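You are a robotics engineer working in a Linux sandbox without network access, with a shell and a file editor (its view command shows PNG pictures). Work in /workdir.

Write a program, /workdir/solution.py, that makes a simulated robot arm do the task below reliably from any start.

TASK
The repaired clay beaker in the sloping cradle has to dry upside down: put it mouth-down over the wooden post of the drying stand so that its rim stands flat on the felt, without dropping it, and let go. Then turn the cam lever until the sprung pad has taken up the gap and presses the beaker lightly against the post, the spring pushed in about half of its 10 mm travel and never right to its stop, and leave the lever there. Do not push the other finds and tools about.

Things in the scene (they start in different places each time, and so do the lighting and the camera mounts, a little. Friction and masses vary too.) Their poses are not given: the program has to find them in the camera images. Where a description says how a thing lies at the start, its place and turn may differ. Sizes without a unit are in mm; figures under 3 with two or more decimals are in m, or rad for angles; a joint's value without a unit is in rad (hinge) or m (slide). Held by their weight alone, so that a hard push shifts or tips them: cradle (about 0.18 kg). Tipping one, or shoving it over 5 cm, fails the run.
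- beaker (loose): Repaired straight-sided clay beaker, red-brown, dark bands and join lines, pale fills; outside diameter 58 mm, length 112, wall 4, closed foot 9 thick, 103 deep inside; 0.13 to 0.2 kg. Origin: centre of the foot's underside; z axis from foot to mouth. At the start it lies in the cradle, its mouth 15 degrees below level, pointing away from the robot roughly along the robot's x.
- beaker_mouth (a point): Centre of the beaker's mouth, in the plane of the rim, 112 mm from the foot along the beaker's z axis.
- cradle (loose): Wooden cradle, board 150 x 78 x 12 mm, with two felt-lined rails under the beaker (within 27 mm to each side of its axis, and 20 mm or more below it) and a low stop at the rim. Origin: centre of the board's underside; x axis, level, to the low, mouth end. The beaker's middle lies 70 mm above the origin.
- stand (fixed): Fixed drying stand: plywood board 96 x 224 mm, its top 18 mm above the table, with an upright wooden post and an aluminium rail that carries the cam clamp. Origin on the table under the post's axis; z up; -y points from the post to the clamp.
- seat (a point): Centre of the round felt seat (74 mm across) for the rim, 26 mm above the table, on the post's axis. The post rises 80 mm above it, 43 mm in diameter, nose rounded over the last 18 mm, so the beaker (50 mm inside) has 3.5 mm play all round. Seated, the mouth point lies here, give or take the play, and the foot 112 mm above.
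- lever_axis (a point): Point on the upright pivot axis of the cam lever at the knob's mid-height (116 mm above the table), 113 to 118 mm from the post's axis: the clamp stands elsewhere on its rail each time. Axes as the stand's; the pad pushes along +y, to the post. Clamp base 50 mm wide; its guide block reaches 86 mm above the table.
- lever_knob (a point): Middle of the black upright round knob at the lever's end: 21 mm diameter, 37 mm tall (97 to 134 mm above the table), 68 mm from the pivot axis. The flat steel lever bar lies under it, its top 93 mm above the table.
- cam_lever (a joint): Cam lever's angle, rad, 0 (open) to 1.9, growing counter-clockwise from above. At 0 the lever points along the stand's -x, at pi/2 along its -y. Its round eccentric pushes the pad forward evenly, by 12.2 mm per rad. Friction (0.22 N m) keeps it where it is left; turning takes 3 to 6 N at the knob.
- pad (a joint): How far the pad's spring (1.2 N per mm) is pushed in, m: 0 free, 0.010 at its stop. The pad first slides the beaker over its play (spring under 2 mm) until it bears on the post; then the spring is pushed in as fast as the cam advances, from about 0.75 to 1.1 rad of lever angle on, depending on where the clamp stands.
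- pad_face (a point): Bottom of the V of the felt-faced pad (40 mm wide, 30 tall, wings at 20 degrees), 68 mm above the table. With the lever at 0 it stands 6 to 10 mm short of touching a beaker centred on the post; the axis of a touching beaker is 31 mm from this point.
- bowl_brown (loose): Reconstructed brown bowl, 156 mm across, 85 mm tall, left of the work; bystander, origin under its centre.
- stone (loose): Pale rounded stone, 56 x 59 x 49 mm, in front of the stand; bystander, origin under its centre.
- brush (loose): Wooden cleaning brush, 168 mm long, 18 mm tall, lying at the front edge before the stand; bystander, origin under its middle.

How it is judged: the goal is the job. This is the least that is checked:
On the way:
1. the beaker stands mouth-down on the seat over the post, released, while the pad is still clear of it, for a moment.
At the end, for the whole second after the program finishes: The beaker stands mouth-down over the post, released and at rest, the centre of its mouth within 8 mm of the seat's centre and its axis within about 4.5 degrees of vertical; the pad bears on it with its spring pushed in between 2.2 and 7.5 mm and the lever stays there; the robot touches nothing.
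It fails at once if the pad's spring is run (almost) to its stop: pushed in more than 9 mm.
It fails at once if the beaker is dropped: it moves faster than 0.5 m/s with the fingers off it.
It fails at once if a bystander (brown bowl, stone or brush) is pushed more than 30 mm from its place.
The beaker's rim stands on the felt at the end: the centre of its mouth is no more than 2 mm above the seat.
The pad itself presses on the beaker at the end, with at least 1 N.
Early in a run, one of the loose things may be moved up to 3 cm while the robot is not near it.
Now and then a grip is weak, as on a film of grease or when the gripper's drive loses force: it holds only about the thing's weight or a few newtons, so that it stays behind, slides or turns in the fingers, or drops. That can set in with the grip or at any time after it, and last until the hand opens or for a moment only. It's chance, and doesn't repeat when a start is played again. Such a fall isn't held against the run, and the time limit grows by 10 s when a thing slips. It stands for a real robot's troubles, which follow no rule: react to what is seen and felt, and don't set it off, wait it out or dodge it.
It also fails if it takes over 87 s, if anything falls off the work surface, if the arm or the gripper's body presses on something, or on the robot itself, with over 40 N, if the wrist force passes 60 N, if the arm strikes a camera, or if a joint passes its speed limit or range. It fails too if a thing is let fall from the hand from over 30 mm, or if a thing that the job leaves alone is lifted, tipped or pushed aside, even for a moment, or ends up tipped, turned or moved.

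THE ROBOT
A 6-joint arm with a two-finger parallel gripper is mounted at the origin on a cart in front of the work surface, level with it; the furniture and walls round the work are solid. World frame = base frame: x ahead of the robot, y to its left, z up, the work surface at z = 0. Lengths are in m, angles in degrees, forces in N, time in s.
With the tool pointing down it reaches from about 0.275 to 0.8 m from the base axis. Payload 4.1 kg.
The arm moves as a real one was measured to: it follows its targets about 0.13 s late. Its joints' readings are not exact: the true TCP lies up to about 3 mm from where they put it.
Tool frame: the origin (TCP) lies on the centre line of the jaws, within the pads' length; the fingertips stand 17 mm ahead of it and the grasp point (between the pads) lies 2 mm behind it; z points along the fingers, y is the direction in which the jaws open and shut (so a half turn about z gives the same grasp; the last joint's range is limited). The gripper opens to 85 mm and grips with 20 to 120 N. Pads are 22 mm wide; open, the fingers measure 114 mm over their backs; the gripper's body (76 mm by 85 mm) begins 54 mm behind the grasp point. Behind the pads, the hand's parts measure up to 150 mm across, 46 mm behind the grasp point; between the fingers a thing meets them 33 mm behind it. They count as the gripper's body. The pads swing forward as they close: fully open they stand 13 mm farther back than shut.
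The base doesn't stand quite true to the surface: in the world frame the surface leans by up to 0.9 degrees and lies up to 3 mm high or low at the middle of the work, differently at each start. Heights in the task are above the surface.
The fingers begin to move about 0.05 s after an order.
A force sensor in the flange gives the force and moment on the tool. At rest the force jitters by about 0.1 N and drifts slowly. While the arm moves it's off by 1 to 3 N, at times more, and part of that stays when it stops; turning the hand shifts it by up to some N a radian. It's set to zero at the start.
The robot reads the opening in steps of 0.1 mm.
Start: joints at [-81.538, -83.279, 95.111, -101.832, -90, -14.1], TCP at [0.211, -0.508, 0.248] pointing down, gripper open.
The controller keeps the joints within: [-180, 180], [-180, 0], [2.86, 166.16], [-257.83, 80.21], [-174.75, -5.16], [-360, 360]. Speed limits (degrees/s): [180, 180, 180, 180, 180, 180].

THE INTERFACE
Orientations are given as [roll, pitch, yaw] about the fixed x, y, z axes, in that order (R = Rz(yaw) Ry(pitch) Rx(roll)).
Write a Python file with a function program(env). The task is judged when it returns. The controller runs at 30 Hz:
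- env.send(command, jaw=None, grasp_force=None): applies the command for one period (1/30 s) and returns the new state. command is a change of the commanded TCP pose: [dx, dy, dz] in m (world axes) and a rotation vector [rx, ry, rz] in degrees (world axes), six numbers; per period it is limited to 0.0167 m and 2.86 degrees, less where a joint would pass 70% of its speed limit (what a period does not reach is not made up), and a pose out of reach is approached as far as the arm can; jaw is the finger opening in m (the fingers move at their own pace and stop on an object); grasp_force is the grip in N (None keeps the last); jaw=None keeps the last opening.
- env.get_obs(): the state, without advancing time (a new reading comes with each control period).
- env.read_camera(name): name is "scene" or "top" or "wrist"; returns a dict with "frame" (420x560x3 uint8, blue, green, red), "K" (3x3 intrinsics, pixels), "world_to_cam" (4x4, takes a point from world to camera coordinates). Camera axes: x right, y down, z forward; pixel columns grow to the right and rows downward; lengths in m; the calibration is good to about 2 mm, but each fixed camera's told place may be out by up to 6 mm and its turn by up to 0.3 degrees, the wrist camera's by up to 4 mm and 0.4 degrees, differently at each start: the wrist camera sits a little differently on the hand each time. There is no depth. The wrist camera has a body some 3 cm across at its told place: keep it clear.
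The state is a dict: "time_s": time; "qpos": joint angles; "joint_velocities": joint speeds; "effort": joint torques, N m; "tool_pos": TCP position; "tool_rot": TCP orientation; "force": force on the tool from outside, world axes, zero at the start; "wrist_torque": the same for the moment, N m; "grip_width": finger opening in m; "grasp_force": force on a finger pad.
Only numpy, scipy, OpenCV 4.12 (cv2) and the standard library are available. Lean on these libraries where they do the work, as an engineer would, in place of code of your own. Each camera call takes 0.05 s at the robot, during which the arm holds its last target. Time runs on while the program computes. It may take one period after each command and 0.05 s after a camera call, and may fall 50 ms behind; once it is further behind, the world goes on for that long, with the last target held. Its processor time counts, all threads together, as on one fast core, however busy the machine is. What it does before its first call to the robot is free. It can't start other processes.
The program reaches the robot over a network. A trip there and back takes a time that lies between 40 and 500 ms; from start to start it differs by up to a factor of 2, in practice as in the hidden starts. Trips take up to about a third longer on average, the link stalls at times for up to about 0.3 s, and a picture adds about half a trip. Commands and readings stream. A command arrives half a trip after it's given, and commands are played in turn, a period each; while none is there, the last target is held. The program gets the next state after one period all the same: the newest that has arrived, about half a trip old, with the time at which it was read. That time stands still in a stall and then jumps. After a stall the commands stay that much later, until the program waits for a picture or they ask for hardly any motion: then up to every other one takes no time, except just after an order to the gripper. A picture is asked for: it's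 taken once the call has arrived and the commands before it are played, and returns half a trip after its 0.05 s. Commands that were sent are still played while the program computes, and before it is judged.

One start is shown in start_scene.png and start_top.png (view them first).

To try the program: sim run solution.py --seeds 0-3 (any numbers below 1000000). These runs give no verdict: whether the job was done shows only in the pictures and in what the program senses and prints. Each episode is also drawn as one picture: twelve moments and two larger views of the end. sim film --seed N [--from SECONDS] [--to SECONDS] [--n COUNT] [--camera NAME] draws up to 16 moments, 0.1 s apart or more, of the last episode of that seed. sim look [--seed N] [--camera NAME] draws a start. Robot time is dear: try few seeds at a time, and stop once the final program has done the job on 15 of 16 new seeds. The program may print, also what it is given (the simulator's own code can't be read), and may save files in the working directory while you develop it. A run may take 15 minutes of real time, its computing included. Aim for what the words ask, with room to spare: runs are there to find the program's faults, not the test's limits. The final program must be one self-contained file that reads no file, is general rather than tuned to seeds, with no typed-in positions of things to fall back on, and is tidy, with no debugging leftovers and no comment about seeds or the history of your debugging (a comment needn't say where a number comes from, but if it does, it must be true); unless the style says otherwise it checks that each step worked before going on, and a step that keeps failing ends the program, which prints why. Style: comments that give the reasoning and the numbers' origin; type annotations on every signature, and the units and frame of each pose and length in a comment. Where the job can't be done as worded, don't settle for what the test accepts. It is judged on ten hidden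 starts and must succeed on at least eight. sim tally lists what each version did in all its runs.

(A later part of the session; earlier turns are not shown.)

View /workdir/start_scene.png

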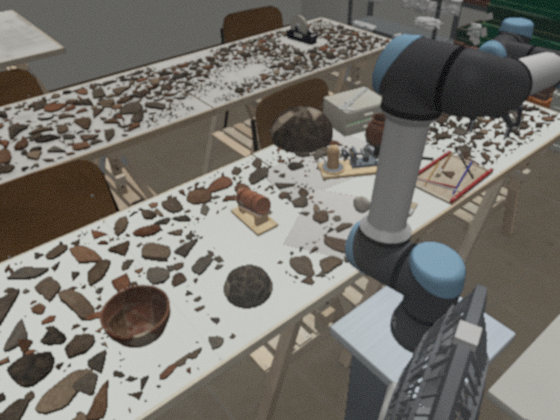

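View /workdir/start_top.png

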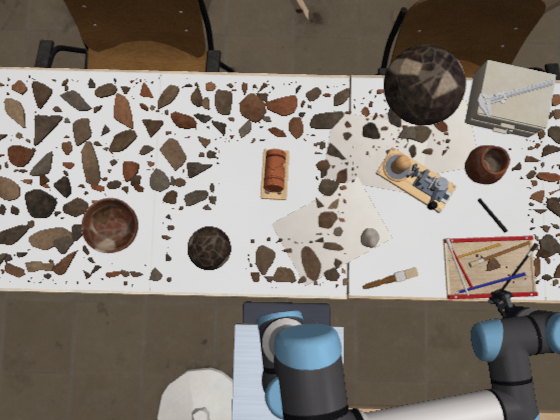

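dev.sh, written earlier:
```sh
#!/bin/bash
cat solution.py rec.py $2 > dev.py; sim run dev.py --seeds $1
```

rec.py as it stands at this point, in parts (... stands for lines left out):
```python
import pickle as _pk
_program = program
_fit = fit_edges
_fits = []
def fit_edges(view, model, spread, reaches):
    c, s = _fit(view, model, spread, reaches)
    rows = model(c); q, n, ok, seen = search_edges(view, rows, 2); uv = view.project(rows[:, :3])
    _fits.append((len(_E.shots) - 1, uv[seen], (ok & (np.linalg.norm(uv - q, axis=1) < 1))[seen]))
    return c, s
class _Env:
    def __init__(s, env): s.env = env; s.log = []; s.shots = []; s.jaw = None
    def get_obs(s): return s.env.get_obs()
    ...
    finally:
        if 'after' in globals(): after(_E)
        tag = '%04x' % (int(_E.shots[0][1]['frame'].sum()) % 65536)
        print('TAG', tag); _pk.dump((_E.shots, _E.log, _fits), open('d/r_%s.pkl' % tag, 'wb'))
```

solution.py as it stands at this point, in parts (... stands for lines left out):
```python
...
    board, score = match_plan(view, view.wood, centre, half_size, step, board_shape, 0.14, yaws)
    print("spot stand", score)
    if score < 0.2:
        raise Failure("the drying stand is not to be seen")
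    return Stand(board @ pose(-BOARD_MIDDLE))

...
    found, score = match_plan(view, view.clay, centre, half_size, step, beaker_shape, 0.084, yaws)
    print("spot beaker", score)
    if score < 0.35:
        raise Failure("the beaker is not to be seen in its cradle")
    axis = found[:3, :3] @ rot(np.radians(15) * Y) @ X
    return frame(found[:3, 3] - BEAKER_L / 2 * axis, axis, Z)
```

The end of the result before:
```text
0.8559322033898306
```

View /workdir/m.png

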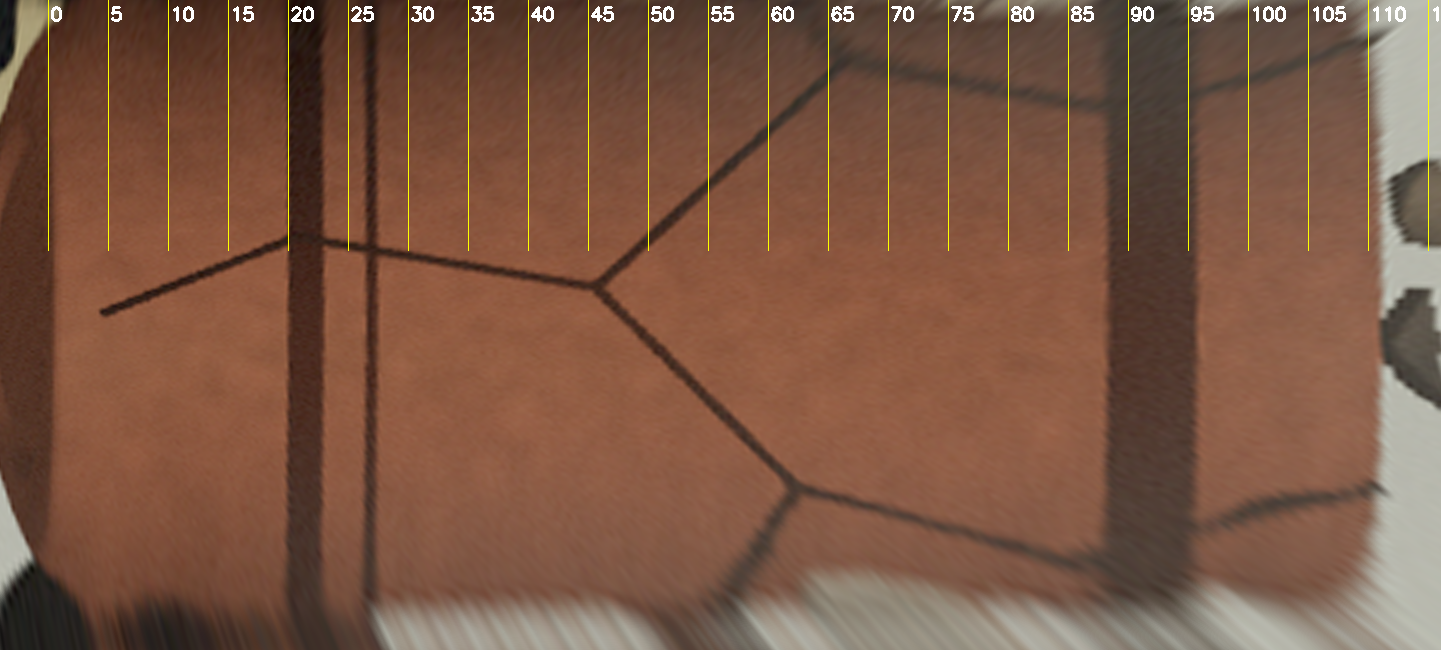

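```bash
cd /workdir; cp solution.py v1.py; cat > solution.py <<'E'
"""Put the beaker mouth-down over the post of the drying stand and set the cam clamp.

Plan: find stand and beaker in the top picture, then measure each closely by fitting its edges in a
wrist picture. Grip the beaker at its foot with the hand slanted against its axis, so that the hand
leans forward at the cradle and sideways at the stand and never has to lie flat. Lower it until the
felt is felt. Then cage the knob between the jaws and lead it to the angle that the measured place
of the clamp calls for. Every step is checked in a picture; a beaker that slips is found again.

Conventions: lengths in m, angles in rad, forces in N, image places in pixels. A pose is a 4x4
matrix. Poses and points are in the world frame unless a comment names another. Tool, stand and
beaker frames are those of the task; the lever frame lies on the table under the pivot, is parallel
to the stand's at lever angle 0 and turns with the lever.
"""
from collections import deque
from dataclasses import dataclass, replace
from typing import Any, Callable, Optional, Sequence

import cv2
import numpy as np
from scipy.optimize import least_squares
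from scipy.spatial.transform import Rotation

Array = np.ndarray
X, Y, Z = np.eye(3)
RATE = 30                                   # control periods per s

# Sizes from the task, m; heights are above the table.
BEAKER_R, BEAKER_L = 0.029, 0.112
CRADLE_HEIGHT, CRADLE_SLOPE = 0.070, np.radians(15)     # beaker's middle; its axis below level, rad
SEAT_Z, POST_TOP, POST_R, PLAY = 0.026, 0.106, 0.0215, 0.0035
KNOB_ARM, KNOB_R = 0.068, 0.0105
CAM_RISE = 0.0122                           # m of pad travel per rad of lever
SPRING_AIM = 0.005                          # half of the spring's travel
OPEN = 0.085                                # widest jaw opening

# Pivot-to-post distance less the pad's gap at lever angle 0, m. The task's ranges (113 to 118 mm
# against 6 to 10 mm) give 107 to 108 mm; the value was checked against the spring's pictured length.
PIVOT_LESS_GAP = 0.1072

# The grip. The beaker's axis crosses the pads GRIP_AHEAD before the TCP, at GRIP_DEPTH from the foot
# (both m). At 45 degrees of slant the foot's edge then stays (17 + 29) * 0.707 - 2 = 30.5 mm behind
# the TCP, short of the 35 mm at which it would meet the hand, and 30 mm of wall lie on each pad.
GRIP_DEPTH, GRIP_AHEAD, GRIP_FORCE = 0.017, 0.002, 40.0

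TOUCH = 5.0                                 # N of change that mean contact; motion alone causes up to 3 N
CRASH = 28.0                                # N that stop any move; the sensor's offset reaches about 10 N
ATTEMPTS = 4


class Failure(Exception):
    """The job cannot go on; the message says why."""


class Setback(Failure):
    """A step did not work, but may if it is tried afresh."""


# ---------------------------------------------------------------------------------------- geometry

def unit(vectors: Array) -> Array:
    return vectors / np.linalg.norm(vectors, axis=-1, keepdims=True)


def rot(vector: Array) -> Array:
    """Rotation matrix of a rotation vector (rad)."""
    return cv2.Rodrigues(np.asarray(vector, float))[0]


def pose(position: Array, rotation: Array = np.eye(3)) -> Array:
    matrix = np.eye(4)
    matrix[:3, :3], matrix[:3, 3] = rotation, position
    return matrix


def frame(origin: Array, z_axis: Array, towards_x: Array) -> Array:
    """Pose with the given z axis and its x axis as near as can be to `towards_x`."""
    y_axis = unit(np.cross(z_axis, towards_x))
    return pose(origin, np.column_stack([np.cross(y_axis, z_axis), y_axis, z_axis]))


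def apply(transform: Array, points: Array) -> Array:
    return points @ transform[:3, :3].T + transform[:3, 3]


def inv(transform: Array) -> Array:
    return np.linalg.inv(transform)


def distance(a: Array, b: Array) -> float:
    return float(np.linalg.norm(a - b))


def bearing(vector: Array) -> float:
    """Direction of a vector seen from above, rad from the x axis."""
    return float(np.arctan2(vector[1], vector[0]))


def wrap(angle: float) -> float:
    return (angle + np.pi) % (2 * np.pi) - np.pi


def degree_range(first: float, last: float, step: float) -> Array:
    """Angles in rad, from bounds and a step in degrees."""
    return np.radians(np.arange(first, last + step / 2, step))


# ---------------------------------------------------------------------------------------- pictures

# Edge channels, as mixes of blue, green and red: wood against grey or white, dark against light,
# and clay against anything else. They are linear, so a blurred edge keeps its place.
WARM, DARK, RED = 0, 1, 2
CHANNEL_MIX = np.array([[-2, 0, 2], [-1 / 3, -1 / 3, -1 / 3], [0, -1.8, 1.2]], np.float32)


def ramp(values: Array, low: float, high: float) -> Array:
    return np.clip((values - low) / (high - low), 0, 1)


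class View:
    """A picture with the poses of the camera and the tool (world) at which it was taken."""

    def __init__(self, picture: Array, intrinsics: Array, camera: Array, tool: Array) -> None:
        self.intrinsics, self.camera, self.tool = intrinsics, camera, tool
        # The white table is the brightest large thing in every picture: dividing by its colour
        # takes out the lighting. The colour bounds below were read off pictures so balanced.
        pixels = picture[::4, ::4].reshape(-1, 3).astype(np.float32)
        brightness = pixels.sum(axis=1)
        low, high = np.percentile(brightness, [80, 97])
        white = np.median(pixels[(brightness >= low) & (brightness <= high)], axis=0)
        image = cv2.GaussianBlur(picture / white, (0, 0), 0.7)
        self.channels = cv2.split(cv2.transform(image, CHANNEL_MIX))
        blue, green, red = cv2.split(image)
        self.clay = ramp((red - green) / (red + 0.15), 0.17, 0.29) * ramp(red, 0.25, 0.4)
        self.wood = ramp((green - blue) / (green + 0.15), 0.08, 0.18) * ramp(green, 0.45, 0.6) * (1 - self.clay)

    @property
    def eye(self) -> Array:
        return self.camera[:3, 3]

    def project(self, points: Array) -> Array:
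        rays = (points - self.eye) @ (self.camera[:3, :3] @ self.intrinsics.T)
        return rays[..., :2] / rays[..., 2:]

    def at_height(self, pixel: Array, height: float) -> Array:
        """The point with z = height that is seen at a pixel."""
        ray = self.camera[:3, :3] @ np.linalg.solve(self.intrinsics, [*pixel, 1.0])
        return self.eye + ray * (height - self.eye[2]) / ray[2]

    def sample(self, image: Array, points: Array) -> Array:
        """Values of an image at an (m, n, 3) array of points; 0 outside the picture."""
        return cv2.remap(image, self.project(points).astype(np.float32), None, cv2.INTER_LINEAR)


def match_plan(view: View, image: Array, centre: Array, half_size: Sequence[float], step: float,
               shape: Callable[[Array, Array], tuple[Array, Array]], radius: float,
               yaws: Array) -> tuple[Array, float]:
    """Search the level plane through `centre`, within `half_size` in x and y, for a flat shape.

    `shape` gives, for x and y in its own frame (within `radius`), what is inside it and what is
    within its surroundings. Returns its pose and the image's mean inside less its mean outside.
    """
    count = int(radius / step)
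    xs, ys = (np.arange(-int(half / step) - count, int(half / step) + count + 1) * step for half in half_size)
    grid = centre + xs[:, None, None] * X + ys[None, :, None] * Y
    plan = view.sample(image, grid)
    x, y = np.mgrid[-count:count + 1, -count:count + 1] * step
    best, best_score = np.eye(4), -np.inf
    for yaw in yaws:
        inside, around = shape(np.cos(yaw) * x + np.sin(yaw) * y, np.cos(yaw) * y - np.sin(yaw) * x)
        outside = around & ~inside
        template = (inside / inside.sum() - outside / outside.sum()).astype(np.float32)
        _, score, _, (column, row) = cv2.minMaxLoc(cv2.matchTemplate(plan, template, cv2.TM_CCORR))
        if score > best_score:
            best, best_score = pose(grid[row + count, column + count], rot(yaw * Z)), score
    return best, best_score


# ------------------------------------------------------------------------------------ edge fitting
# A model is an array with a row for each sample of an edge: its point, its tangent, the direction
# in which its channel falls (all in one frame), the channel, and whether the camera can see it.
POINT, TANGENT, OUTWARD, CHANNEL, VISIBLE = slice(0, 3), slice(3, 6), slice(6, 9), 9, 10


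def edges(points: Array, tangent: Array, outward: Array, channel: int, visible: bool = True) -> Array:
    rows = np.empty((len(points), 11))
    rows[:, POINT], rows[:, TANGENT], rows[:, OUTWARD] = points, tangent, outward
    rows[:, CHANNEL], rows[:, VISIBLE] = channel, visible
    return rows


def line(start: Sequence[float], end: Sequence[float], outward: Array, channel: int, count: int,
         visible: bool = True) -> Array:
    return edges(np.linspace(start, end, count), unit(np.subtract(end, start)), outward, channel, visible)


def circle(centre: Sequence[float], radius: float, channel: int, count: int, sense: int = 1) -> Array:
    """A circle about the z direction; sense -1 if the channel is higher outside it."""
    angles = np.arange(count) * 2 * np.pi / count
    cos, sin, zero = np.cos(angles), np.sin(angles), np.zeros(count)
    radial = np.column_stack([cos, sin, zero])
    return edges(centre + radius * radial, np.column_stack([-sin, cos, zero]), sense * radial, channel)


def facing(rows: Array, eye: Array) -> Array:
    """How far the eye stands on the outward side of each sample."""
    return ((eye - rows[:, POINT]) * rows[:, OUTWARD]).sum(axis=1)


def flanks(base: Array, radius: float, height: float, eye: Array, channel: int, count: int) -> Array:
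    """The two straight outlines of a cylinder along z, unless it is seen almost end-on."""
    half = np.arccos(min(1.0, radius / distance(eye[:2], base[:2])))
    normals = [rot((bearing(eye - base) + side * half) * Z)[:, 0] for side in (-1, 1)]
    return np.vstack([line(base + radius * n, base + radius * n + height * Z, n, channel, count, half > 0.5)
                      for n in normals])


def end_outline(centre: Array, radius: float, sense: int, eye: Array, channel: int, count: int) -> Array:
    """The end of a cylinder, facing sense * z: an outline where only one of wall and end is seen."""
    rim = circle(centre, radius, channel, count)
    rim[:, VISIBLE] = facing(rim, eye) * np.sign(sense * (eye[2] - centre[2])) < -0.01
    rim[:, OUTWARD] += sense * Z
    return rim


def moved(transform: Array, rows: Array) -> Array:
    turn = transform[:3, :3].T
    return np.hstack([apply(transform, rows[:, POINT]), rows[:, TANGENT] @ turn, rows[:, OUTWARD] @ turn,
                      rows[:, CHANNEL:]])


def search_edges(view: View, rows: Array, reach: float) -> tuple[Array, Array, Array, Array]:
    """Look across each sample, up to `reach` pixels, for the steepest fall of its channel.

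    Returns the pixels found, the search directions, which samples found one, and which are in view.
    """
    points, index = rows[:, POINT], np.arange(len(rows))
    pixels = view.project(points)
    normals = unit(view.project(points + 1e-4 * rows[:, TANGENT]) - pixels)[:, ::-1] * [1, -1]
    normals *= np.sign(((view.project(points + 1e-4 * rows[:, OUTWARD]) - pixels) * normals).sum(axis=1))[:, None]
    steps = np.arange(-reach - 1, reach + 1.01, 0.5)
    grid = (pixels[:, None] + steps[:, None] * normals[:, None]).astype(np.float32)
    profiles = np.array([cv2.remap(channel, grid, None, cv2.INTER_LINEAR, borderMode=cv2.BORDER_REPLICATE)
                         for channel in view.channels])[rows[:, CHANNEL].astype(int), index]
    fall, steps = profiles[:, :-2] - profiles[:, 2:], steps[2:-2]
    peaks = np.where((fall[:, 1:-1] >= fall[:, :-2]) & (fall[:, 1:-1] >= fall[:, 2:]), fall[:, 1:-1], 0)
    best = np.argmax(peaks * np.exp(-0.5 * (steps / reach) ** 2), axis=1)
    before, peak, after = (fall[index, best + k] for k in range(3))
    offsets = steps[best] + 0.25 * (before - after) / np.minimum(before - 2 * peak + after, -1e-6)
    in_view = (rows[:, VISIBLE] > 0) & ((pixels > 3) & (pixels < np.array(view.clay.shape[::-1]) - 4)).all(axis=1)
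    return pixels + offsets[:, None] * normals, normals, in_view & (peaks[index, best] > 0.035), in_view


def fit_edges(view: View, model: Callable[[Array], Array], spread: Sequence[float],
              reaches: Sequence[float]) -> tuple[Array, float]:
    """Fit the parameters of a model (world frame), expected at 0 give or take `spread`, to a picture.

    One round is made for each reach. A Cauchy loss lets hidden and wrong edges drop out. Returns the
    parameters and the support: the share of the samples in view that lie within a pixel of an edge.
    """
    spread = np.asarray(spread, float)
    guess = np.zeros(len(spread))
    for reach in reaches:
        rows = model(guess * spread)
        targets, normals, found, in_view = search_edges(view, rows, reach)

        def misses(trial: Array) -> Array:
            return ((view.project(model(trial * spread)[:, POINT]) - targets) * normals).sum(axis=1)[found]

        def cost(trial: Array) -> Array:
            miss = (base + slope @ (trial - start)) / max(0.4, reach / 5)
            return np.concatenate([np.sign(miss) * np.sqrt(np.log1p(miss ** 2)), trial])

        start, base = guess, misses(guess)
        slope = np.column_stack([(misses(start + step) - base) / 0.01 for step in 0.01 * np.eye(len(spread))])
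        guess = least_squares(cost, start, method="lm", max_nfev=150).x
    return guess * spread, np.count_nonzero(np.abs(misses(guess)) < 1) / max(10, np.count_nonzero(in_view))


# --------------------------------------------------------------------------------------- the stand
# Sizes of the stand that the task does not give were measured in wrist pictures from several sides.

BOARD_MIDDLE = np.array([0, -0.067, 0.018])             # stand frame
BOARD_RIM = np.vstack(                                  # stand frame; the rail hides part of the far end
    [line((s * 0.0474, -0.170, 0.018), (s * 0.0474, 0.036, 0.018), s * X, WARM, 30) for s in (-1, 1)]
    + [line((s * 0.044, -0.178, 0.018), (s * 0.022, -0.178, 0.018), -Y, WARM, 6) for s in (-1, 1)]
    + [line((-0.04, 0.0441, 0.018), (0.04, 0.0441, 0.018), Y, WARM, 14)])
SCREWS_AND_FELT = np.vstack(                            # stand frame
    [circle((x, y, 0.020), 0.0038, WARM, 10, -1) for x in (-0.0409, 0.0409) for y in (0.0378, -0.1717)]
    + [circle(SEAT_Z * Z, 0.0367, WARM, 60, -1)])
CLAMP_BOLTS = np.vstack(                                # lever frame at angle 0
    [circle((x, y, 0.0388), 0.0042, DARK, 12) for x, y in ((0.018, 0.024), (-0.018, 0.024), (-0.018, -0.031))])
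PAD_BACK = line((-0.003, 0.0607, 0.0755), (0.003, 0.0607, 0.0755), -Y, DARK, 10)    # the same, spring free


@dataclass(frozen=True)
class Stand:
    pose: Array                 # world
    pivot: float = 0.1155       # m from the post's axis; the middle of its range until it is measured
    lever: float = 0.0          # rad

    def lever_pose(self, angle: float) -> Array:
        return self.pose @ pose(-self.pivot * Y, rot(angle * Z))

    @property
    def spring(self) -> float:
        """Cam travel (m) beyond the point at which the pad has brought the beaker to the post."""
        return self.lever * CAM_RISE - (self.pivot - PIVOT_LESS_GAP + PLAY)


def board_shape(x: Array, y: Array) -> tuple[Array, Array]:
    """Where the board shows wood, about its middle: not under the clamp and not under the felt."""
    from_post = np.hypot(x, y + BOARD_MIDDLE[1])
    covered = ((abs(x) < 0.025) & (y < 0.037)) | ((from_post > POST_R) & (from_post < 0.037))
    return (abs(x) < 0.048) & (abs(y) < 0.112) & ~covered, (abs(x) < 0.06) & (abs(y) < 0.124)


def spot_stand(view: View, centre: Array, half_size: Sequence[float], step: float, yaws: Array) -> Stand:
    board, score = match_plan(view, view.wood, centre, half_size, step, board_shape, 0.14, yaws)
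    if score < 0.2:             # the stand scores about 0.5
        raise Setback("the drying stand is not to be seen")
    return Stand(board @ pose(-BOARD_MIDDLE))


def fit_stand(view: View, start: Stand, spread: Sequence[float], reaches: Sequence[float]) -> tuple[Stand, float]:
    """Refine a stand. Spread: shift (3, m) and turn (3, rad) in its own frame, and the pivot (m)."""
    def adjusted(change: Array) -> Stand:
        return Stand(start.pose @ pose(change[:3], rot(change[3:6])), start.pivot + change[6], start.lever)

    def model(change: Array) -> Array:
        stand = adjusted(change)
        eye, rim = apply(inv(stand.pose), view.eye), BOARD_RIM.copy()
        rim[:, VISIBLE] = facing(rim, eye) < 0      # where the board's side shows, its top edge is no outline
        return moved(stand.pose, np.vstack([rim, SCREWS_AND_FELT, flanks(0.028 * Z, POST_R, 0.058, eye, WARM, 10),
                                            moved(pose(-stand.pivot * Y), CLAMP_BOLTS)]))

    change, support = fit_edges(view, model, spread, reaches)
    return adjusted(change), support


def measure_lever(view: View, stand: Stand) -> float:
    """Lever angle (rad): where the bar is darker than both its sides, refined on bar and knob."""
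    angles = np.arange(-0.1, 2.0, 0.02)
    strips = np.array([[[-r, side, 0.093] for r in np.linspace(0.02, 0.055, 8)] for side in (0, -0.009, 0.009)])
    darkness = np.array([view.sample(view.channels[DARK], apply(stand.lever_pose(a), strips)) for a in angles])
    rough = angles[np.argmax((darkness[:, 0] - darkness[:, 1:].max(axis=1)).mean(axis=1))]

    def model(change: Array) -> Array:
        lever = stand.lever_pose(rough + change[0])
        eye = apply(inv(lever), view.eye)           # lever frame, like the edges
        bar = [line((-0.016, s * 0.0053, 0.093), (-0.054, s * 0.0053, 0.093), s * Y, DARK, 12, s * eye[1] < 0.0053)
               for s in (-1, 1)]
        return moved(lever, np.vstack([*bar, flanks(-KNOB_ARM * X + 0.104 * Z, 0.0103, 0.022, eye, DARK, 8),
                                       end_outline(-KNOB_ARM * X + 0.131 * Z, 0.0099, 1, eye, DARK, 30)]))

    change, support = fit_edges(view, model, [0.1], [8, 3, 2])
    if support < 0.4:
        raise Setback("the lever cannot be made out")
    return float(rough + change[0])


def measure_spring(view: View, stand: Stand) -> Optional[float]:
    """How far the pad (m) lags behind the cam, if its back is seen within 2 mm of where it should be."""
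    def model(change: Array) -> Array:
        advance = stand.lever * CAM_RISE - stand.spring - change[0]
        return moved(stand.lever_pose(0) @ pose(advance * Y), PAD_BACK)

    change, support = fit_edges(view, model, [0.002], [3, 2])
    return stand.spring + change[0] if support > 0.5 else None


# -------------------------------------------------------------------------------------- the beaker

SURE = 0.6      # support above which a beaker's fit is believed; a clear view gives about 0.9


def middle(beaker: Array) -> Array:
    return apply(beaker, BEAKER_L / 2 * Z)


def mouth(beaker: Array) -> Array:
    return apply(beaker, BEAKER_L * Z)


def beaker_at(centre: Array, axis: Array) -> Array:
    """Beaker pose from its middle and axis. It is round, so x is simply taken to point up if it can."""
    return frame(centre - BEAKER_L / 2 * axis, axis, Z if abs(axis[2]) < 0.999 else X)


def beaker_shape(x: Array, y: Array) -> tuple[Array, Array]:
    """The lying beaker from above, about its middle, x along its axis."""
    return (abs(x) < 0.058) & (abs(y) < BEAKER_R), (abs(x) < 0.07) & (abs(y) < 0.041)


def fit_beaker(view: View, start: Array, spread: Sequence[float], reaches: Sequence[float]) -> tuple[Array, float]:
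    """Refine a beaker pose. Spread: shift (3, m) and tilt about x and y (rad), in its own frame."""
    def adjusted(change: Array) -> Array:
        return start @ pose(BEAKER_L / 2 * Z + change[:3], rot([*change[3:], 0])) @ pose(-BEAKER_L / 2 * Z)

    def model(change: Array) -> Array:
        beaker = adjusted(change)
        eye = apply(inv(beaker), view.eye)          # beaker frame; rim and foot have rounded edges
        return moved(beaker, np.vstack([flanks(0.004 * Z, BEAKER_R, BEAKER_L - 0.008, eye, RED, 30),
                                        end_outline((BEAKER_L - 0.001) * Z, BEAKER_R - 0.0005, 1, eye, RED, 60),
                                        end_outline(0.0005 * Z, BEAKER_R - 0.0005, -1, eye, RED, 60)]))

    change, support = fit_edges(view, model, spread, reaches)
    return adjusted(change), support


def rank_beakers(view: View, centres: Array, axes: Array) -> Array:
    """Order candidate beakers (middles, axes), best first, by clay inside and none outside their outline."""
    sight = unit(centres - view.eye)
    across = unit(np.cross(axes, sight) + 1e-9)
    along = np.cross(sight, across)                 # the axis' direction in the picture
    half = BEAKER_L / 2 * (axes * along).sum(axis=1, keepdims=True)
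    bulge = BEAKER_R * np.abs((axes * sight).sum(axis=1, keepdims=True))
    scores = np.zeros(len(centres))
    for margin, weight in ((-0.004, 1), (0.004, -1)):
        points = [centres + t * BEAKER_L / 2 * axes + side * (BEAKER_R + margin) * across
                  for t in (-0.9, -0.3, 0.3, 0.9) for side in (-1, 1)]
        points += [centres + end * (half + np.cos(a) * (bulge + margin)) * along + np.sin(a) * BEAKER_R * across
                   for a in (-0.6, 0, 0.6) for end in (-1, 1)]
        scores += weight * view.sample(view.clay, np.array(points)).sum(axis=0)
    return np.argsort(-scores)


def mouth_first(view: View, beaker: Array) -> Array:
    """Turn a fitted beaker end for end if need be: the band at the mouth is 7 mm wide, the other 3 mm."""
    eye = apply(inv(beaker), view.eye)
    wall = [BEAKER_R * rot((bearing(eye) + a) * Z)[:, 0] for a in np.linspace(-0.5, 0.5, 7)]
    widths = []
    for band in (0.020, BEAKER_L - 0.020):          # beaker frame: each lies about 20 mm from its end
        points = np.array(wall)[:, None] + (band + np.linspace(-0.01, 0.01, 41))[:, None] * Z
        light = -np.median(view.sample(view.channels[DARK], apply(beaker, points)), axis=0)
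        widths.append(np.count_nonzero(light < (light.min() + np.percentile(light, 75)) / 2))
    return beaker_at(middle(beaker), beaker[:3, 2] * (1 if widths[1] >= widths[0] else -1))


def search_free_beaker(view: View, near: Array) -> Optional[Array]:
    """Pose of a beaker that lies or stands anyhow within some 4 cm of a point, if there is one."""
    axes = np.array([rot(yaw * Z) @ rot(dip * Y) @ X for dip in degree_range(0, 90, 15)
                     for yaw in degree_range(0, 359 if dip else 179, 12 / max(np.cos(dip), 0.01))])
    pixel = view.project(near)
    steps = np.arange(-0.04, 0.041, 0.008)
    shifts = np.array([x * X + y * Y for x in steps for y in steps])
    candidates = []
    for lift in (0.0, 0.026):                       # resting on the table, or on the cradle or the stand
        heights = lift + BEAKER_L / 2 * np.abs(axes[:, 2]) + BEAKER_R * np.hypot(axes[:, 0], axes[:, 1])
        centres = (np.array([view.at_height(pixel, h) for h in heights])[:, None] + shifts).reshape(-1, 3)
        tried = np.repeat(axes, len(shifts), axis=0)
        candidates += [beaker_at(centres[i], tried[i]) for i in rank_beakers(view, centres, tried)[:3]]
    fits = [fit_beaker(view, c, [0.015, 0.015, 0.015, 0.2, 0.2], [14, 10, 6, 3, 2]) for c in candidates]
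    beaker, support = max(fits, key=lambda fit: fit[1])
    return mouth_first(view, beaker) if support > SURE else None


def find_held_beaker(view: View, expected: Array) -> Optional[Array]:
    """Pose of the beaker between the jaws, if it is there. `expected` and the result: tool frame."""
    # The pads keep its axis in the tool's x-z plane, but it may slide and swing within that plane.
    beaker, support = fit_beaker(view, view.tool @ expected, [0.003, 0.001, 0.003, 0.01, 0.04], [10, 4, 2, 2])
    if support < 0.75:
        slant, depth, ahead = (g.ravel() for g in np.meshgrid(
            degree_range(-75, 100, 5), np.arange(-0.015, 0.04, 0.004), np.arange(-0.024, 0.025, 0.004)))
        axes = np.sin(slant)[:, None] * X + np.cos(slant)[:, None] * Z
        sideways = np.cross(Y, axes)
        centres = (BEAKER_L / 2 - depth)[:, None] * axes + ahead[:, None] * sideways
        for i in rank_beakers(view, apply(view.tool, centres), axes @ view.tool[:3, :3].T)[:3]:
            start = view.tool @ frame(centres[i] - BEAKER_L / 2 * axes[i], axes[i], sideways[i])
            fit = fit_beaker(view, start, [0.005, 0.001, 0.005, 0.01, 0.08], [14, 8, 4, 2])
            beaker, support = max((beaker, support), fit, key=lambda f: f[1])
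    return inv(view.tool) @ beaker if support > SURE else None


# ----------------------------------------------------------------------------------------- the arm

TOOL_DOWN = rot(np.pi * X)


def finger_edges(width: float) -> Array:
    """Outline of the fully open pads, tool frame: tips 17 - 13 mm ahead, 20 mm wide in the picture."""
    tip, half, rows = 0.004, 0.010, []
    for side in (-1, 1):
        y = side * width / 2
        rows += [line((-0.006, y, tip), (0.006, y, tip), Z, DARK, 10),
                 line((-half, y, tip - 0.005), (-half, y, tip - 0.02), -X, DARK, 10),
                 line((half, y + side * 0.002, tip), (half, y + side * 0.006, tip), Z, DARK, 5)]
    return np.vstack(rows)


def reachable(tool: Array) -> bool:
    """Whether a tool pose leaves room to the joint limits and the table.

    The link lengths are a UR5e's, with which the arm's joint and tool readings agree within 1 mm.
    """
    pointing = tool[:3, 2]
    wrist = tool[:3, 3] - 0.256 * pointing
    if np.hypot(*wrist[:2]) < 0.2:
        return False
    outward, shoulder_axis, _ = rot((bearing(wrist) - np.arcsin(0.1333 / np.hypot(*wrist[:2]))) * Z).T
    forearm_end = wrist - 0.0997 * unit(np.cross(pointing, shoulder_axis))
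    span = np.hypot(forearm_end @ outward, forearm_end[2] - 0.1625)
    # A span of 0.15 m bends the elbow by 159 degrees, one of 0.80 m by 23.
    return bool(0.15 < span < 0.80 and abs(pointing @ shoulder_axis) < 0.92 and forearm_end[2] > 0.1)


def to_coordinates(tool: Array, last_yaw: float) -> Array:
    """x, y, z and roll, pitch, yaw away from pointing down, the yaw counted on from `last_yaw`."""
    roll, pitch, yaw = Rotation.from_matrix(tool[:3, :3] @ TOOL_DOWN).as_euler("xyz")
    turn = wrap(yaw - last_yaw)
    if abs(last_yaw + turn) > 4 and abs(turn) > 0.5:    # the long way round spares the last joint's range
        turn -= np.sign(last_yaw + turn) * 2 * np.pi
    return np.array([*tool[:3, 3], roll, pitch, last_yaw + turn])


def to_pose(coordinates: Array) -> Array:
    return pose(coordinates[:3], Rotation.from_euler("xyz", coordinates[3:]).as_matrix() @ TOOL_DOWN)


def trajectory(start: Array, goals: Sequence[Array], speed: float) -> Array:
    """Coordinates for each period, through the goal poses at `speed` (m/s) and at most 1.1 rad/s.

    Blending angles keeps the jaws level. A moving average of up to half a second rounds the corners
    and softens start and stop.
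    """
    knots = [start]
    for goal in goals:
        knots.append(to_coordinates(goal, knots[-1][5]))
    legs = np.diff(knots, axis=0)
    seconds = np.maximum(np.linalg.norm(legs[:, :3], axis=1) / speed, np.linalg.norm(legs[:, 3:], axis=1) / 1.1)
    marks = np.concatenate([[0], np.cumsum(seconds * RATE + 0.01)])
    window = np.hanning(int(np.clip(marks[-1], 6, 16)))
    ticks = np.arange(3 - len(window), np.ceil(marks[-1]) + len(window) - 1)
    return np.column_stack([np.convolve(np.interp(ticks, marks, column), window / window.sum(), "valid")
                            for column in np.transpose(knots)])


class Arm:
    def __init__(self, env: Any) -> None:
        self.env = env
        self.state = env.get_obs()
        self.command = to_coordinates(self.tool, 0.0)
        self.forces = deque([self.state["force"]], maxlen=7)
        # The wrist camera's pose in the tool frame: as told, and as corrected by `calibrate`.
        self.told_mount = inv(np.asarray(env.read_camera("wrist")["world_to_cam"]) @ self.tool)
        self.mount = self.told_mount

    @property
    def tool(self) -> Array:
        """The tool's pose as last read."""
        rotation = Rotation.from_euler("xyz", self.state["tool_rot"], degrees=True)
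        return pose(self.state["tool_pos"], rotation.as_matrix())

    @property
    def target(self) -> Array:
        """The tool's pose as last commanded."""
        return to_pose(self.command)

    @property
    def width(self) -> float:
        return float(self.state["grip_width"])

    def force(self, samples: int = 3) -> Array:
        return np.median(list(self.forces)[-samples:], axis=0)

    def step(self, command: Array, jaw: Optional[float] = None) -> bool:
        """Play one period; tells whether it brought a new reading, which it does not in a stall."""
        turn = Rotation.from_matrix(to_pose(command)[:3, :3] @ self.target[:3, :3].T).as_rotvec(degrees=True)
        stamp = self.state["time_s"]
        self.state = self.env.send(np.concatenate([command[:3] - self.command[:3], turn]), jaw, GRIP_FORCE)
        self.command = command
        if self.state["time_s"] > stamp:
            self.forces.append(self.state["force"])
        return self.state["time_s"] > stamp

    def settle(self) -> None:
        """Wait until the arm is at its target, or is at rest short of it because something resists."""
        still = 0
        for _ in range(2 * RATE):
            if self.step(self.command):
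                still = still + 1 if np.abs(self.state["joint_velocities"]).max() < 0.8 else 0
                if still >= (2 if distance(self.tool[:3, 3], self.command[:3]) < 3e-4 else 10):
                    return

    def move(self, *goals: Array, speed: float = 0.25, stop: Optional[Callable[[], bool]] = None) -> bool:
        """Move through the goal poses and come to rest. Returns False if `stop` ended the move."""
        commands = trajectory(self.command, goals, speed)
        for index, command in enumerate(commands):
            self.step(command)
            crashed = np.linalg.norm(self.force()) > CRASH and index > 5
            if crashed or (stop is not None and stop()):
                # The readings lag: go back to the pose that was read with the cause.
                self.halt(to_coordinates(self.tool, command[5]))
                if crashed:
                    raise Setback("the hand ran into something")
                return False
        self.settle()
        if distance(self.tool[:3, 3], self.command[:3]) > 0.004 or distance(self.tool, self.target) > 0.02:
            self.command = to_coordinates(self.tool, self.command[5])
            raise Setback("the arm did not reach its target")
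        return True

    def halt(self, coordinates: Array) -> None:
        for command in trajectory(self.command, [to_pose(coordinates)], 0.25):
            self.step(command)
        self.settle()

    def touch_detector(self) -> Callable[[], bool]:
        """Zero the force at rest, as its offset depends on the pose, and return a test for contact."""
        for _ in range(5):
            self.step(self.command)
        zero = self.force(7)
        return lambda: distance(self.force(), zero) > TOUCH

    def set_jaws(self, width: float) -> None:
        """Order an opening (m) and wait until the fingers are there or have stopped on something."""
        start, recent = self.width, deque(maxlen=5)
        for _ in range(2 * RATE):
            if self.step(self.command, width):
                recent.append(self.width)
            stopped = len(recent) == 5 and np.ptp(recent) < 3e-4 and abs(self.width - start) > 0.002
            if stopped or abs(self.width - width) < 7e-4:
                return

    def look(self, name: str = "wrist") -> View:
        shot = self.env.read_camera(name)
        camera, tool = inv(np.asarray(shot["world_to_cam"])), self.tool
        if name == "wrist":
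            tool = camera @ inv(self.told_mount)
            camera = tool @ self.mount
        return View(shot["frame"], np.asarray(shot["K"]), camera, tool)

    def calibrate(self, view: View) -> None:
        """Correct the camera's told place, up to 4 mm out, from where a view shows the open fingers."""
        fingers = finger_edges(self.width)
        change, support = fit_edges(view, lambda c: moved(view.tool @ pose(c[:3], rot(c[3:])), fingers),
                                    [0.003] * 3 + [0.001] * 3, [14, 6, 2, 2])
        if support > 0.7:
            self.mount = inv(pose(change[:3], rot(change[3:]))) @ self.mount
            view.camera = view.tool @ self.mount


# ----------------------------------------------------------------------------------------- the job

def grasp_pose(beaker: Array, slant: float) -> Array:
    """Tool pose that grips the foot, `slant` (rad) off the axis, the hand on the beaker's +x side."""
    return beaker @ pose(GRIP_DEPTH * Z, rot(-slant * Y)) @ pose(-GRIP_AHEAD * Z)


def raised(tool: Array, height: float) -> Array:
    """The same pose, lifted if need be to z = height."""
    return pose(max(0.0, height - tool[2, 3]) * Z) @ tool


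class Job:
    TRAVEL_Z = 0.19     # m; with the TCP this high the fingers clear the seated beaker by 3 cm

    def __init__(self, env: Any) -> None:
        self.arm = Arm(env)
        self.home = self.arm.target                 # here the arm hides none of the work from the top camera
        self.first_top = self.arm.look("top")
        # The top picture is searched over the part of the table that the arm can reach in front.
        area, half_size = 0.5 * X, (0.25, 0.55)
        self.stand = spot_stand(self.first_top, area + BOARD_MIDDLE[2] * Z, half_size, 0.004, degree_range(0, 355, 5))
        self.cradled = self.spot_cradled(self.first_top, area + CRADLE_HEIGHT * Z, half_size, 0.004,
                                         degree_range(-75, 75, 5))

    @staticmethod
    def spot_cradled(view: View, centre: Array, half_size: Sequence[float], step: float, yaws: Array) -> Array:
        """Rough pose of the beaker in its cradle; the yaws (rad) are those its mouth may point to."""
        found, score = match_plan(view, view.clay, centre, half_size, step, beaker_shape, 0.084, yaws)
        if score < 0.35:        # the beaker scores about 0.7
            raise Setback("the beaker is not to be seen in its cradle")
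        return beaker_at(found[:3, 3], found[:3, :3] @ rot(CRADLE_SLOPE * Y) @ X)

    def travel(self, goal: Array, *then: Array) -> None:
        """Take the empty hand up, across and down to a pose, and on through any further ones."""
        self.arm.move(raised(self.arm.target, self.TRAVEL_Z), raised(goal, self.TRAVEL_Z), goal, *then)

    def look_down_on(self, place: Array, offset: Array) -> View:
        """Wrist picture from `offset` (m, in the frame of the pose `place`), fingers out of the way."""
        rotation = rot(-0.1 * Y) @ TOOL_DOWN        # what lies below shows in the picture's upper half
        self.arm.step(self.arm.command, OPEN)
        self.travel(place @ pose(offset - rotation @ self.arm.mount[:3, 3], rotation))
        return self.arm.look()

    def look_at_stand(self) -> View:
        """From 0.33 m above the guide block the whole stand shows, with the spring and the knob."""
        return self.look_down_on(self.stand.pose, np.array([0, -0.075, 0.33]))

    def survey(self) -> None:
        """Measure the stand's pose, lean included, the clamp's place on its rail and the lever."""
        view = self.look_at_stand()
        self.arm.calibrate(view)
        stand = spot_stand(view, apply(self.stand.pose, BOARD_MIDDLE), (0.03, 0.03), 0.002,
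                           bearing(self.stand.pose[:3, 0]) + degree_range(-8, 8, 2))
        stand, _ = fit_stand(view, stand, [0.005, 0.005, 0.004, 0.008, 0.008, 0.03, 0.001], [10, 5])
        self.stand, support = fit_stand(view, stand, [0.002, 0.002, 0.003, 0.005, 0.005, 0.01, 0.003], [5, 3, 2])
        if support < 0.6 or not 0.112 < self.stand.pivot < 0.119:
            raise Setback("the stand does not fit its picture")
        self.stand = replace(self.stand, lever=measure_lever(view, self.stand))
        print(f"stand: pivot {self.stand.pivot * 1000:.1f} mm from the post, lever at {self.stand.lever:.2f} rad")

    def inspect(self) -> tuple[View, Stand, Array]:
        """Check that the beaker is seated; returns the view, the stand and the mouth (stand frame)."""
        view = self.look_at_stand()
        stand, _ = fit_stand(view, self.stand, [0.001, 0.001, 0.001, 0.002, 0.002, 0.003, 1e-6], [4, 2])
        seated = stand.pose @ beaker_at((SEAT_Z + BEAKER_L / 2) * Z, -Z)
        beaker, support = fit_beaker(view, seated, [0.003, 0.003, 0.003, 0.02, 0.02], [10, 4, 2])
        beaker = inv(stand.pose) @ beaker
        if support < SURE or distance(mouth(beaker), SEAT_Z * Z) > 0.007 or distance(beaker[:3, 2], -Z) > 0.07:
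            raise Setback("the beaker is not standing on the seat")
        return view, replace(stand, lever=measure_lever(view, stand)), mouth(beaker)

    # -- finding and picking up the beaker

    def find_in_cradle(self) -> Array:
        """Measure the beaker from the line of approach; it may have been moved since the top picture."""
        tool = grasp_pose(self.cradled, np.radians(45))
        self.travel(tool @ pose(-0.07 * Z + 0.02 * X))
        view = self.arm.look()
        rough = self.spot_cradled(view, middle(self.cradled), (0.05, 0.05), 0.002,
                                  bearing(self.cradled[:3, 2]) + degree_range(-30, 30, 3))
        beaker, support = fit_beaker(view, rough, [0.002, 0.005, 0.005, 0.05, 0.01], [14, 8, 4, 2])
        if support < SURE:
            raise Setback("the beaker does not fit its picture")
        return beaker

    def find_anywhere(self) -> Array:
        """Find a beaker that was lost: it is the largest patch of clay that was not there at the start."""
        self.arm.step(self.arm.command, OPEN)
        self.travel(self.home)
        top = self.arm.look("top")
        old = cv2.dilate((self.first_top.clay > 0.3).astype(np.uint8), np.ones((3, 3), np.uint8))
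        cv2.circle(old, top.project(middle(self.cradled)).astype(int).tolist(), 40, 0, -1)     # some 11 cm
        new = cv2.morphologyEx((top.clay > 0.5) * (1 - old), cv2.MORPH_CLOSE, np.ones((5, 5), np.uint8))
        _, _, stats, centroids = cv2.connectedComponentsWithStats(new)
        areas = stats[1:, cv2.CC_STAT_AREA]
        if not areas.size or areas.max() < 120:     # even end-on the beaker covers 300 pixels
            raise Setback("the beaker is nowhere to be seen")
        near = top.at_height(centroids[1 + np.argmax(areas)], 0.05)
        # From 9 cm aside the bands show even on a standing beaker.
        view = self.look_down_on(pose(near * [1, 1, 0], rot(bearing(near) * Z)), np.array([0.09, 0, 0.33]))
        beaker = search_free_beaker(view, near)
        if beaker is None:
            raise Setback("the beaker's pose cannot be made out")
        return beaker

    def plan_grasp(self, beaker: Array) -> tuple[Array, float]:
        """Choose the side (the beaker's x axis) and the slant (rad) from which the hand comes."""
        if beaker[2, 2] > 0.5:
            raise Failure("the beaker has come to rest mouth up, and this grip cannot turn it over")
        if beaker[2, 2] < -0.9:     # standing: any side will do, best the one used at the stand
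            sides = [rot(a * Z) @ self.stand.pose[:3, 1] for a in np.radians([0, 45, 90, -90])]
            options = [(frame(beaker[:3, 3], beaker[:3, 2], side), np.radians(25)) for side in sides]
        else:
            options = [(beaker, slant) for slant in np.radians([45, 52, 60])]
        for turned, slant in options:
            tool = grasp_pose(turned, slant)
            if all(map(reachable, (tool, tool @ pose(-0.05 * Z), raised(tool, self.TRAVEL_Z)))):
                return turned, slant
        raise Failure("the beaker lies where the hand cannot get at its foot")

    def holding(self) -> bool:
        return abs(self.arm.width - 2 * BEAKER_R) < 0.004

    def check_held(self, expected: Array) -> tuple[View, Array]:
        """See how the beaker sits in the hand; `expected` and the pose returned are in the tool frame."""
        view = self.arm.look()
        held = find_held_beaker(view, expected) if self.holding() else None
        if held is None:
            raise Setback("the beaker has slipped out of the hand")
        return view, held

    def pick(self, beaker: Array) -> Array:
        """Grip the beaker and lift it a little; returns its pose in the tool frame."""
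        arm = self.arm
        beaker, slant = self.plan_grasp(beaker)
        for _ in range(ATTEMPTS):
            before = grasp_pose(beaker, slant) @ pose(-0.045 * Z)
            if distance(arm.target, before) < 0.3 and distance(arm.target[:3, 3], before[:3, 3]) < 0.1:
                arm.move(before)
            else:
                self.travel(before)
            view = arm.look()
            seen, support = fit_beaker(view, beaker, [0.004, 0.004, 0.004, 0.04, 0.04], [12, 6, 3, 2])
            if support < SURE:
                seen = search_free_beaker(view, middle(beaker))
                if seen is None:
                    raise Setback("the beaker is no longer where it was seen")
            if distance(seen[:3, 3], beaker[:3, 3]) > 0.008:        # it has moved: line up again
                beaker, slant = self.plan_grasp(beaker_at(middle(seen), seen[:3, 2]))
                continue
            grasp = grasp_pose(frame(seen[:3, 3], seen[:3, 2], beaker[:3, 0]), slant)
            arm.move(grasp, speed=0.06, stop=arm.touch_detector())
            if distance(arm.tool[:3, 3], grasp[:3, 3]) < 0.006:
                held = self.grip_and_lift(inv(arm.target) @ frame(seen[:3, 3], seen[:3, 2], beaker[:3, 0]))
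                if held is not None:
                    return held
            print("no firm grip on the beaker; trying again")
            arm.set_jaws(OPEN)
            arm.move(before, speed=0.12)
        raise Failure("the beaker cannot be gripped")

    def grip_and_lift(self, expected: Array) -> Optional[Array]:
        """Close and lift by 2 cm. A beaker that does not follow is set back. Poses: tool frame."""
        arm, grasp = self.arm, self.arm.target
        arm.set_jaws(0.048)
        if not self.holding():
            return None
        touched = arm.touch_detector()
        arm.move(pose(0.02 * Z) @ grasp, speed=0.08)
        held = find_held_beaker(arm.look(), expected)
        if self.holding() and held is not None and distance(mouth(held), mouth(expected)) < 0.008:
            return held
        if self.holding():
            arm.move(grasp, speed=0.03, stop=touched)
        return None

    # -- placing

    def over_post(self, held: Array, height: float, side: float) -> Array:
        """Tool pose that holds the mouth `height` above the table on the post's axis.

        `held` is in the tool frame; the hand leans to the stand's +y turned by `side` (rad).
        """
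        return self.stand.pose @ frame((height + BEAKER_L) * Z, -Z, rot(side * Z) @ Y) @ inv(held)

    def place(self, held: Array) -> None:
        """Carry the beaker (pose in the tool frame) over the post, stand it on the felt and let go."""
        arm, clear = self.arm, POST_TOP + 0.012

        def lost() -> bool:
            return not self.holding()

        # Leaning away from the clamp keeps the hand clear of the knob and shows the camera the post.
        side = next((a for a in np.radians([0, 30, 60, 90]) if all(
            reachable(self.over_post(held, height, a)) for height in (SEAT_Z, clear + 0.02))), None)
        if side is None:
            raise Failure("the post is out of reach")
        hover = self.over_post(held, clear, side)
        # A beaker that swings hangs no lower than it will at the post; near the stand, rise that far first.
        near_stand = distance(arm.target[:2, 3], apply(self.stand.pose, BOARD_MIDDLE)[:2]) < 0.22
        risen = raised(arm.target, hover[2, 3] + 0.015 if near_stand else self.TRAVEL_Z - 0.02)
        arm.move(risen, (risen[:3, 3] - hover[:3, 3]) @ pose(np.zeros(3))[:3, :3] * 0 @ np.zeros((3, 4)) + pose(0.02 * Z) @ hover,
                 hover, stop=lost)

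        nudge = np.zeros(3)                         # world; what contacts have taught about the alignment
        for _ in range(2 * ATTEMPTS):
            _, held = self.check_held(held)
            rim = mouth(inv(self.stand.pose) @ arm.target @ held)           # stand frame
            if rim[2] < SEAT_Z + 0.003:             # it has slid down in the fingers and stands already
                break
            aligned = pose(nudge) @ self.over_post(held, rim[2], side)
            if distance(aligned, arm.target) > 0.05 or distance(aligned[:3, 3], arm.target[:3, 3]) > 0.005:
                print("the beaker has shifted in the fingers; lining it up again")
                if rim[2] < POST_TOP + 0.005:
                    arm.move(pose((clear - rim[2]) * Z) @ arm.target, speed=0.08, stop=lost)
                arm.move(pose(nudge) @ self.over_post(held, clear, side), speed=0.12, stop=lost)
                continue
            push = self.lower(aligned, rim[2], lost)
            if push is None:
                break
            # Stopped on the way down: the post's rounded nose pushes the rim towards the right place.
            print("the beaker met something on the way down; backing off")
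            sideways = push * [1, 1, 0]
            nudge += 0.002 * sideways / max(np.linalg.norm(sideways), 1.0)
            arm.move(pose(0.003 * Z) @ arm.target, speed=0.03)
        else:
            raise Failure("the beaker does not go down over the post")
        arm.set_jaws(OPEN)
        arm.move(arm.target @ pose(-0.05 * Z), speed=0.15)

    def lower(self, aligned: Array, height: float, lost: Callable[[], bool]) -> Optional[Array]:
        """Lower the mouth from `height` to the felt. Returns the force (world) of anything met sooner."""
        arm, down = self.arm, -self.stand.pose[:3, 2]
        arm.move(aligned, speed=0.05)
        # Contact rises by some 12 N per mm and is reported 0.2 s late: slow at the nose and at the felt.
        stages = [(POST_TOP - 0.015, 0.015), (SEAT_Z + 0.005, 0.04), (SEAT_Z - 0.005, 0.004)]
        for goal, speed in stages:
            if goal >= height:
                continue
            touched, zero, felt = arm.touch_detector(), arm.force(7), []

            def stop() -> bool:
                felt.append(arm.force() - zero)
                return touched() or lost()

            if not arm.move(pose((height - goal) * down) @ aligned, speed=speed, stop=stop):
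                reached = height - (arm.tool[:3, 3] - aligned[:3, 3]) @ down
                return None if lost() or reached < SEAT_Z + 0.005 else felt[-1]
        return None

    def seat_beaker(self) -> Stand:
        """Stand the beaker on the seat, starting afresh after a slip; returns the stand as then seen."""
        for attempt in range(ATTEMPTS):
            try:
                beaker = self.find_in_cradle() if attempt == 0 else self.find_anywhere()
                if distance(mouth(beaker), apply(self.stand.pose, SEAT_Z * Z)) > 0.008:
                    self.place(self.pick(beaker))
                return self.inspect()[1]
            except Setback as setback:
                print(setback)
        raise Failure(f"the beaker is not on the seat after {ATTEMPTS} attempts")

    # -- clamping

    def turn_lever(self, stand: Stand, goal: float) -> None:
        """Lead the knob to an angle (rad). The jaws only cage it, so that nothing binds along the bar."""
        arm, cage = self.arm, 0.025
        slack = np.sign(goal - stand.lever) * (cage / 2 - KNOB_R) / KNOB_ARM

        def at_knob(angle: float) -> Array:
            # With the TCP 120 mm up the fingertips stay 10 mm above the bar.
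            return stand.lever_pose(angle) @ pose(-KNOB_ARM * X + 0.120 * Z, TOOL_DOWN)

        arm.step(arm.command, 0.05)
        self.travel(raised(at_knob(stand.lever), 0.165))
        if not arm.move(at_knob(stand.lever), speed=0.06, stop=arm.touch_detector()):
            raise Setback("the fingers met something beside the knob")
        arm.set_jaws(cage)
        arm.move(*map(at_knob, np.linspace(stand.lever, goal + slack, 16)[1:]), speed=0.035)
        arm.move(at_knob(goal), speed=0.035)
        arm.set_jaws(0.05)
        arm.move(raised(arm.target, 0.165), speed=0.12)

    def clamp(self, stand: Stand) -> None:
        """Turn the lever until the spring is within 0.8 mm of its aim, and confirm that in a picture."""
        for _ in range(ATTEMPTS):
            try:
                self.turn_lever(stand, stand.lever + (SPRING_AIM - stand.spring) / CAM_RISE)
            except Setback as setback:
                print(setback)
            view, stand, rim = self.inspect()
            if abs(stand.spring - SPRING_AIM) < 0.0008:
                seen = measure_spring(view, stand)
                if seen is None or abs(seen - SPRING_AIM) > 0.002:
                    raise Failure("the lever is set, but the picture does not confirm the spring's length")
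                print(f"done: lever at {stand.lever:.2f} rad; spring in by {stand.spring * 1000:.1f} mm from the "
                      f"cam, {seen * 1000:.1f} mm as seen; mouth at {np.round(rim * 1000, 1)} mm in the stand's frame")
                return
        raise Failure("the lever does not go to its angle")


def program(env: Any) -> None:
    try:
        job = Job(env)
        try:
            job.survey()
        except Setback as setback:                  # the second view is centred on what the first one found
            print(setback)
            job.survey()
        job.clamp(job.seat_beaker())
    except Failure as failure:
        print(f"stopped: {failure}")
E
python3 - <<'E'
s=open('/workdir/solution.py').read()
a=s.index("        arm.move(risen, (risen"); b=s.index("        nudge = np.zeros(3)")
s=s[:a]+"        arm.move(risen, pose(0.025 * Z) @ hover, hover, stop=lost)\n\n"+s[b:]
open('/workdir/solution.py','w').write(s)
s=open('/workdir/rec.py').read()
s=s.replace("    return c, s\n","    _sup.append('%d:%.2f' % (len(_E.shots) - 1, s))\n    return c, s\n").replace("_fits = []","_fits = []; _sup = []")
s=s.replace("print('TAG', tag)","print('TAG', tag, *_sup)")
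s+='''
_inspect = Job.inspect
def _insp(self):
    r = _inspect(self); print('  mouth', np.round(r[2] * 1000, 1), 't', self.arm.state['time_s']); return r
Job.inspect = _insp
_lower = Job.lower
def _low(self, aligned, height, lost):
    f = self.arm.force(); r = _lower(self, aligned, height, lost)
    print('  lowered to %.1f' % (1000 * (height + self.arm.tool[2, 3] - aligned[2, 3])), np.round(self.arm.force() - f, 1), r, 'mount', np.round(1000 * (self.arm.mount - self.arm.told_mount)[:3, 3], 1)); return r
Job.lower = _low
'''
open('/workdir/rec.py','w').write(s)
E
./dev.sh 2-5
```

```text
seed 2: ran (35.14 s, 0.51 s of it while the program computed)
  peaks (forces smoothed over 0.04 s; joint_speed as a share of its limit): {'wrist_N': 7.9, 'joint_speed': 0.45}
  printed:
    stand: pivot 115.6 mm from the post, lever at 0.08 rad
      lowered to 27.2 [-3.5  0.7  9.6] None mount [ 3.3 -1.7  0.5]
      mouth [ 0.8 -1.6 25.1] t 23.0833
      mouth [ 0.1  3.  24.9] t 33.6417
    done: lever at 1.39 rad; spring in by 5.1 mm from the cam, 5.0 mm as seen; mouth at [ 0.1  3.  24.9] mm in the stand's frame
    TAG 6b8c 2:1.00 2:0.86 2:0.86 2:1.00 3:0.88 4:0.87 5:0.78 6:0.64 6:0.57 6:0.58 6:0.57 7:0.64 7:0.86 7:1.00 8:0.61 8:0.88 8:1.00 8:1.00
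seed 3: ran (34.08 s, 0.78 s of it while the program computed)
  peaks (forces smoothed over 0.04 s; joint_speed as a share of its limit): {'wrist_N': 8.16, 'joint_speed': 0.46}
  printed:
    stand: pivot 115.5 mm from the post, lever at 0.15 rad
      lowered to 30.2 [-0.3  2.5  7.4] None mount [ 0.1 -1.3  2.3]
      mouth [ 0.6  0.6 25. ] t 22.6167
      mouth [ 0.1  2.7 24.9] t 32.55
    done: lever at 1.39 rad; spring in by 5.1 mm from the cam, 5.2 mm as seen; mouth at [ 0.1  2.7 24.9] mm in the stand's frame
    TAG d2d7 2:0.92 2:0.85 2:0.85 2:1.00 3:0.88 4:0.85 5:0.70 5:0.67 5:0.68 5:0.69 6:0.59 6:0.27 6:0.62 6:0.61 7:0.65 7:0.95 7:1.00 8:0.59 8:0.88 8:1.00 8:1.00
seed 4: ran (34.78 s, 0.6 s of it while the program computed)
  peaks (forces smoothed over 0.04 s; joint_speed as a share of its limit): {'wrist_N': 7.39, 'joint_speed': 0.44}
  printed:
    stand: pivot 115.5 mm from the post, lever at 0.20 rad
      lowered to 27.1 [-1.   2.2  6.9] None mount [-0.4 -1.2 -2.4]
      mouth [ 0.6 -0.1 24.9] t 23.5
      mouth [ 0.1  3.1 24.8] t 33.2583
    done: lever at 1.38 rad; spring in by 5.1 mm from the cam, 5.1 mm as seen; mouth at [ 0.1  3.1 24.8] mm in the stand's frame
    TAG 1087 2:1.00 2:0.85 2:0.85 2:1.00 3:0.90 4:0.89 5:0.77 6:0.64 6:0.61 6:0.63 6:0.31 7:0.62 7:0.86 7:1.00 8:0.60 8:0.87 8:0.93 8:1.00
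seed 5: ran (31.18 s, 0.87 s of it while the program computed)
  peaks (forces smoothed over 0.04 s; joint_speed as a share of its limit): {'wrist_N': 5.71, 'joint_speed': 0.42}
  printed:
    stand: pivot 115.5 mm from the post, lever at 0.18 rad
    the beaker has slipped out of the hand
      mouth [-2.1  1.2 25.2] t 19.5833
      mouth [-0.2  2.8 24.9] t 29.6667
    done: lever at 1.39 rad; spring in by 5.1 mm from the cam, 5.0 mm as seen; mouth at [-0.2  2.8 24.9] mm in the stand's frame
    TAG b2a6 2:1.00 2:0.85 2:0.86 2:1.00 3:0.86 4:0.86 5:0.74 5:0.76 5:0.75 5:0.76 6:0.53 6:0.54 6:0.53 6:0.53 8:0.82 8:0.28 8:0.30 8:0.27 8:0.83 8:0.32 9:0.64 9:0.78 9:1.00 10:0.60 10:0.82 10:0.88 10:1.00
seed 2 drawn, picture: /workdir/pics/film_7_2.png
seed 3 drawn, picture: /workdir/pics/film_7_3.png
seed 4 drawn, picture: /workdir/pics/film_7_4.png
seed 5 drawn, picture: /workdir/pics/film_7_5.png
4 run
```

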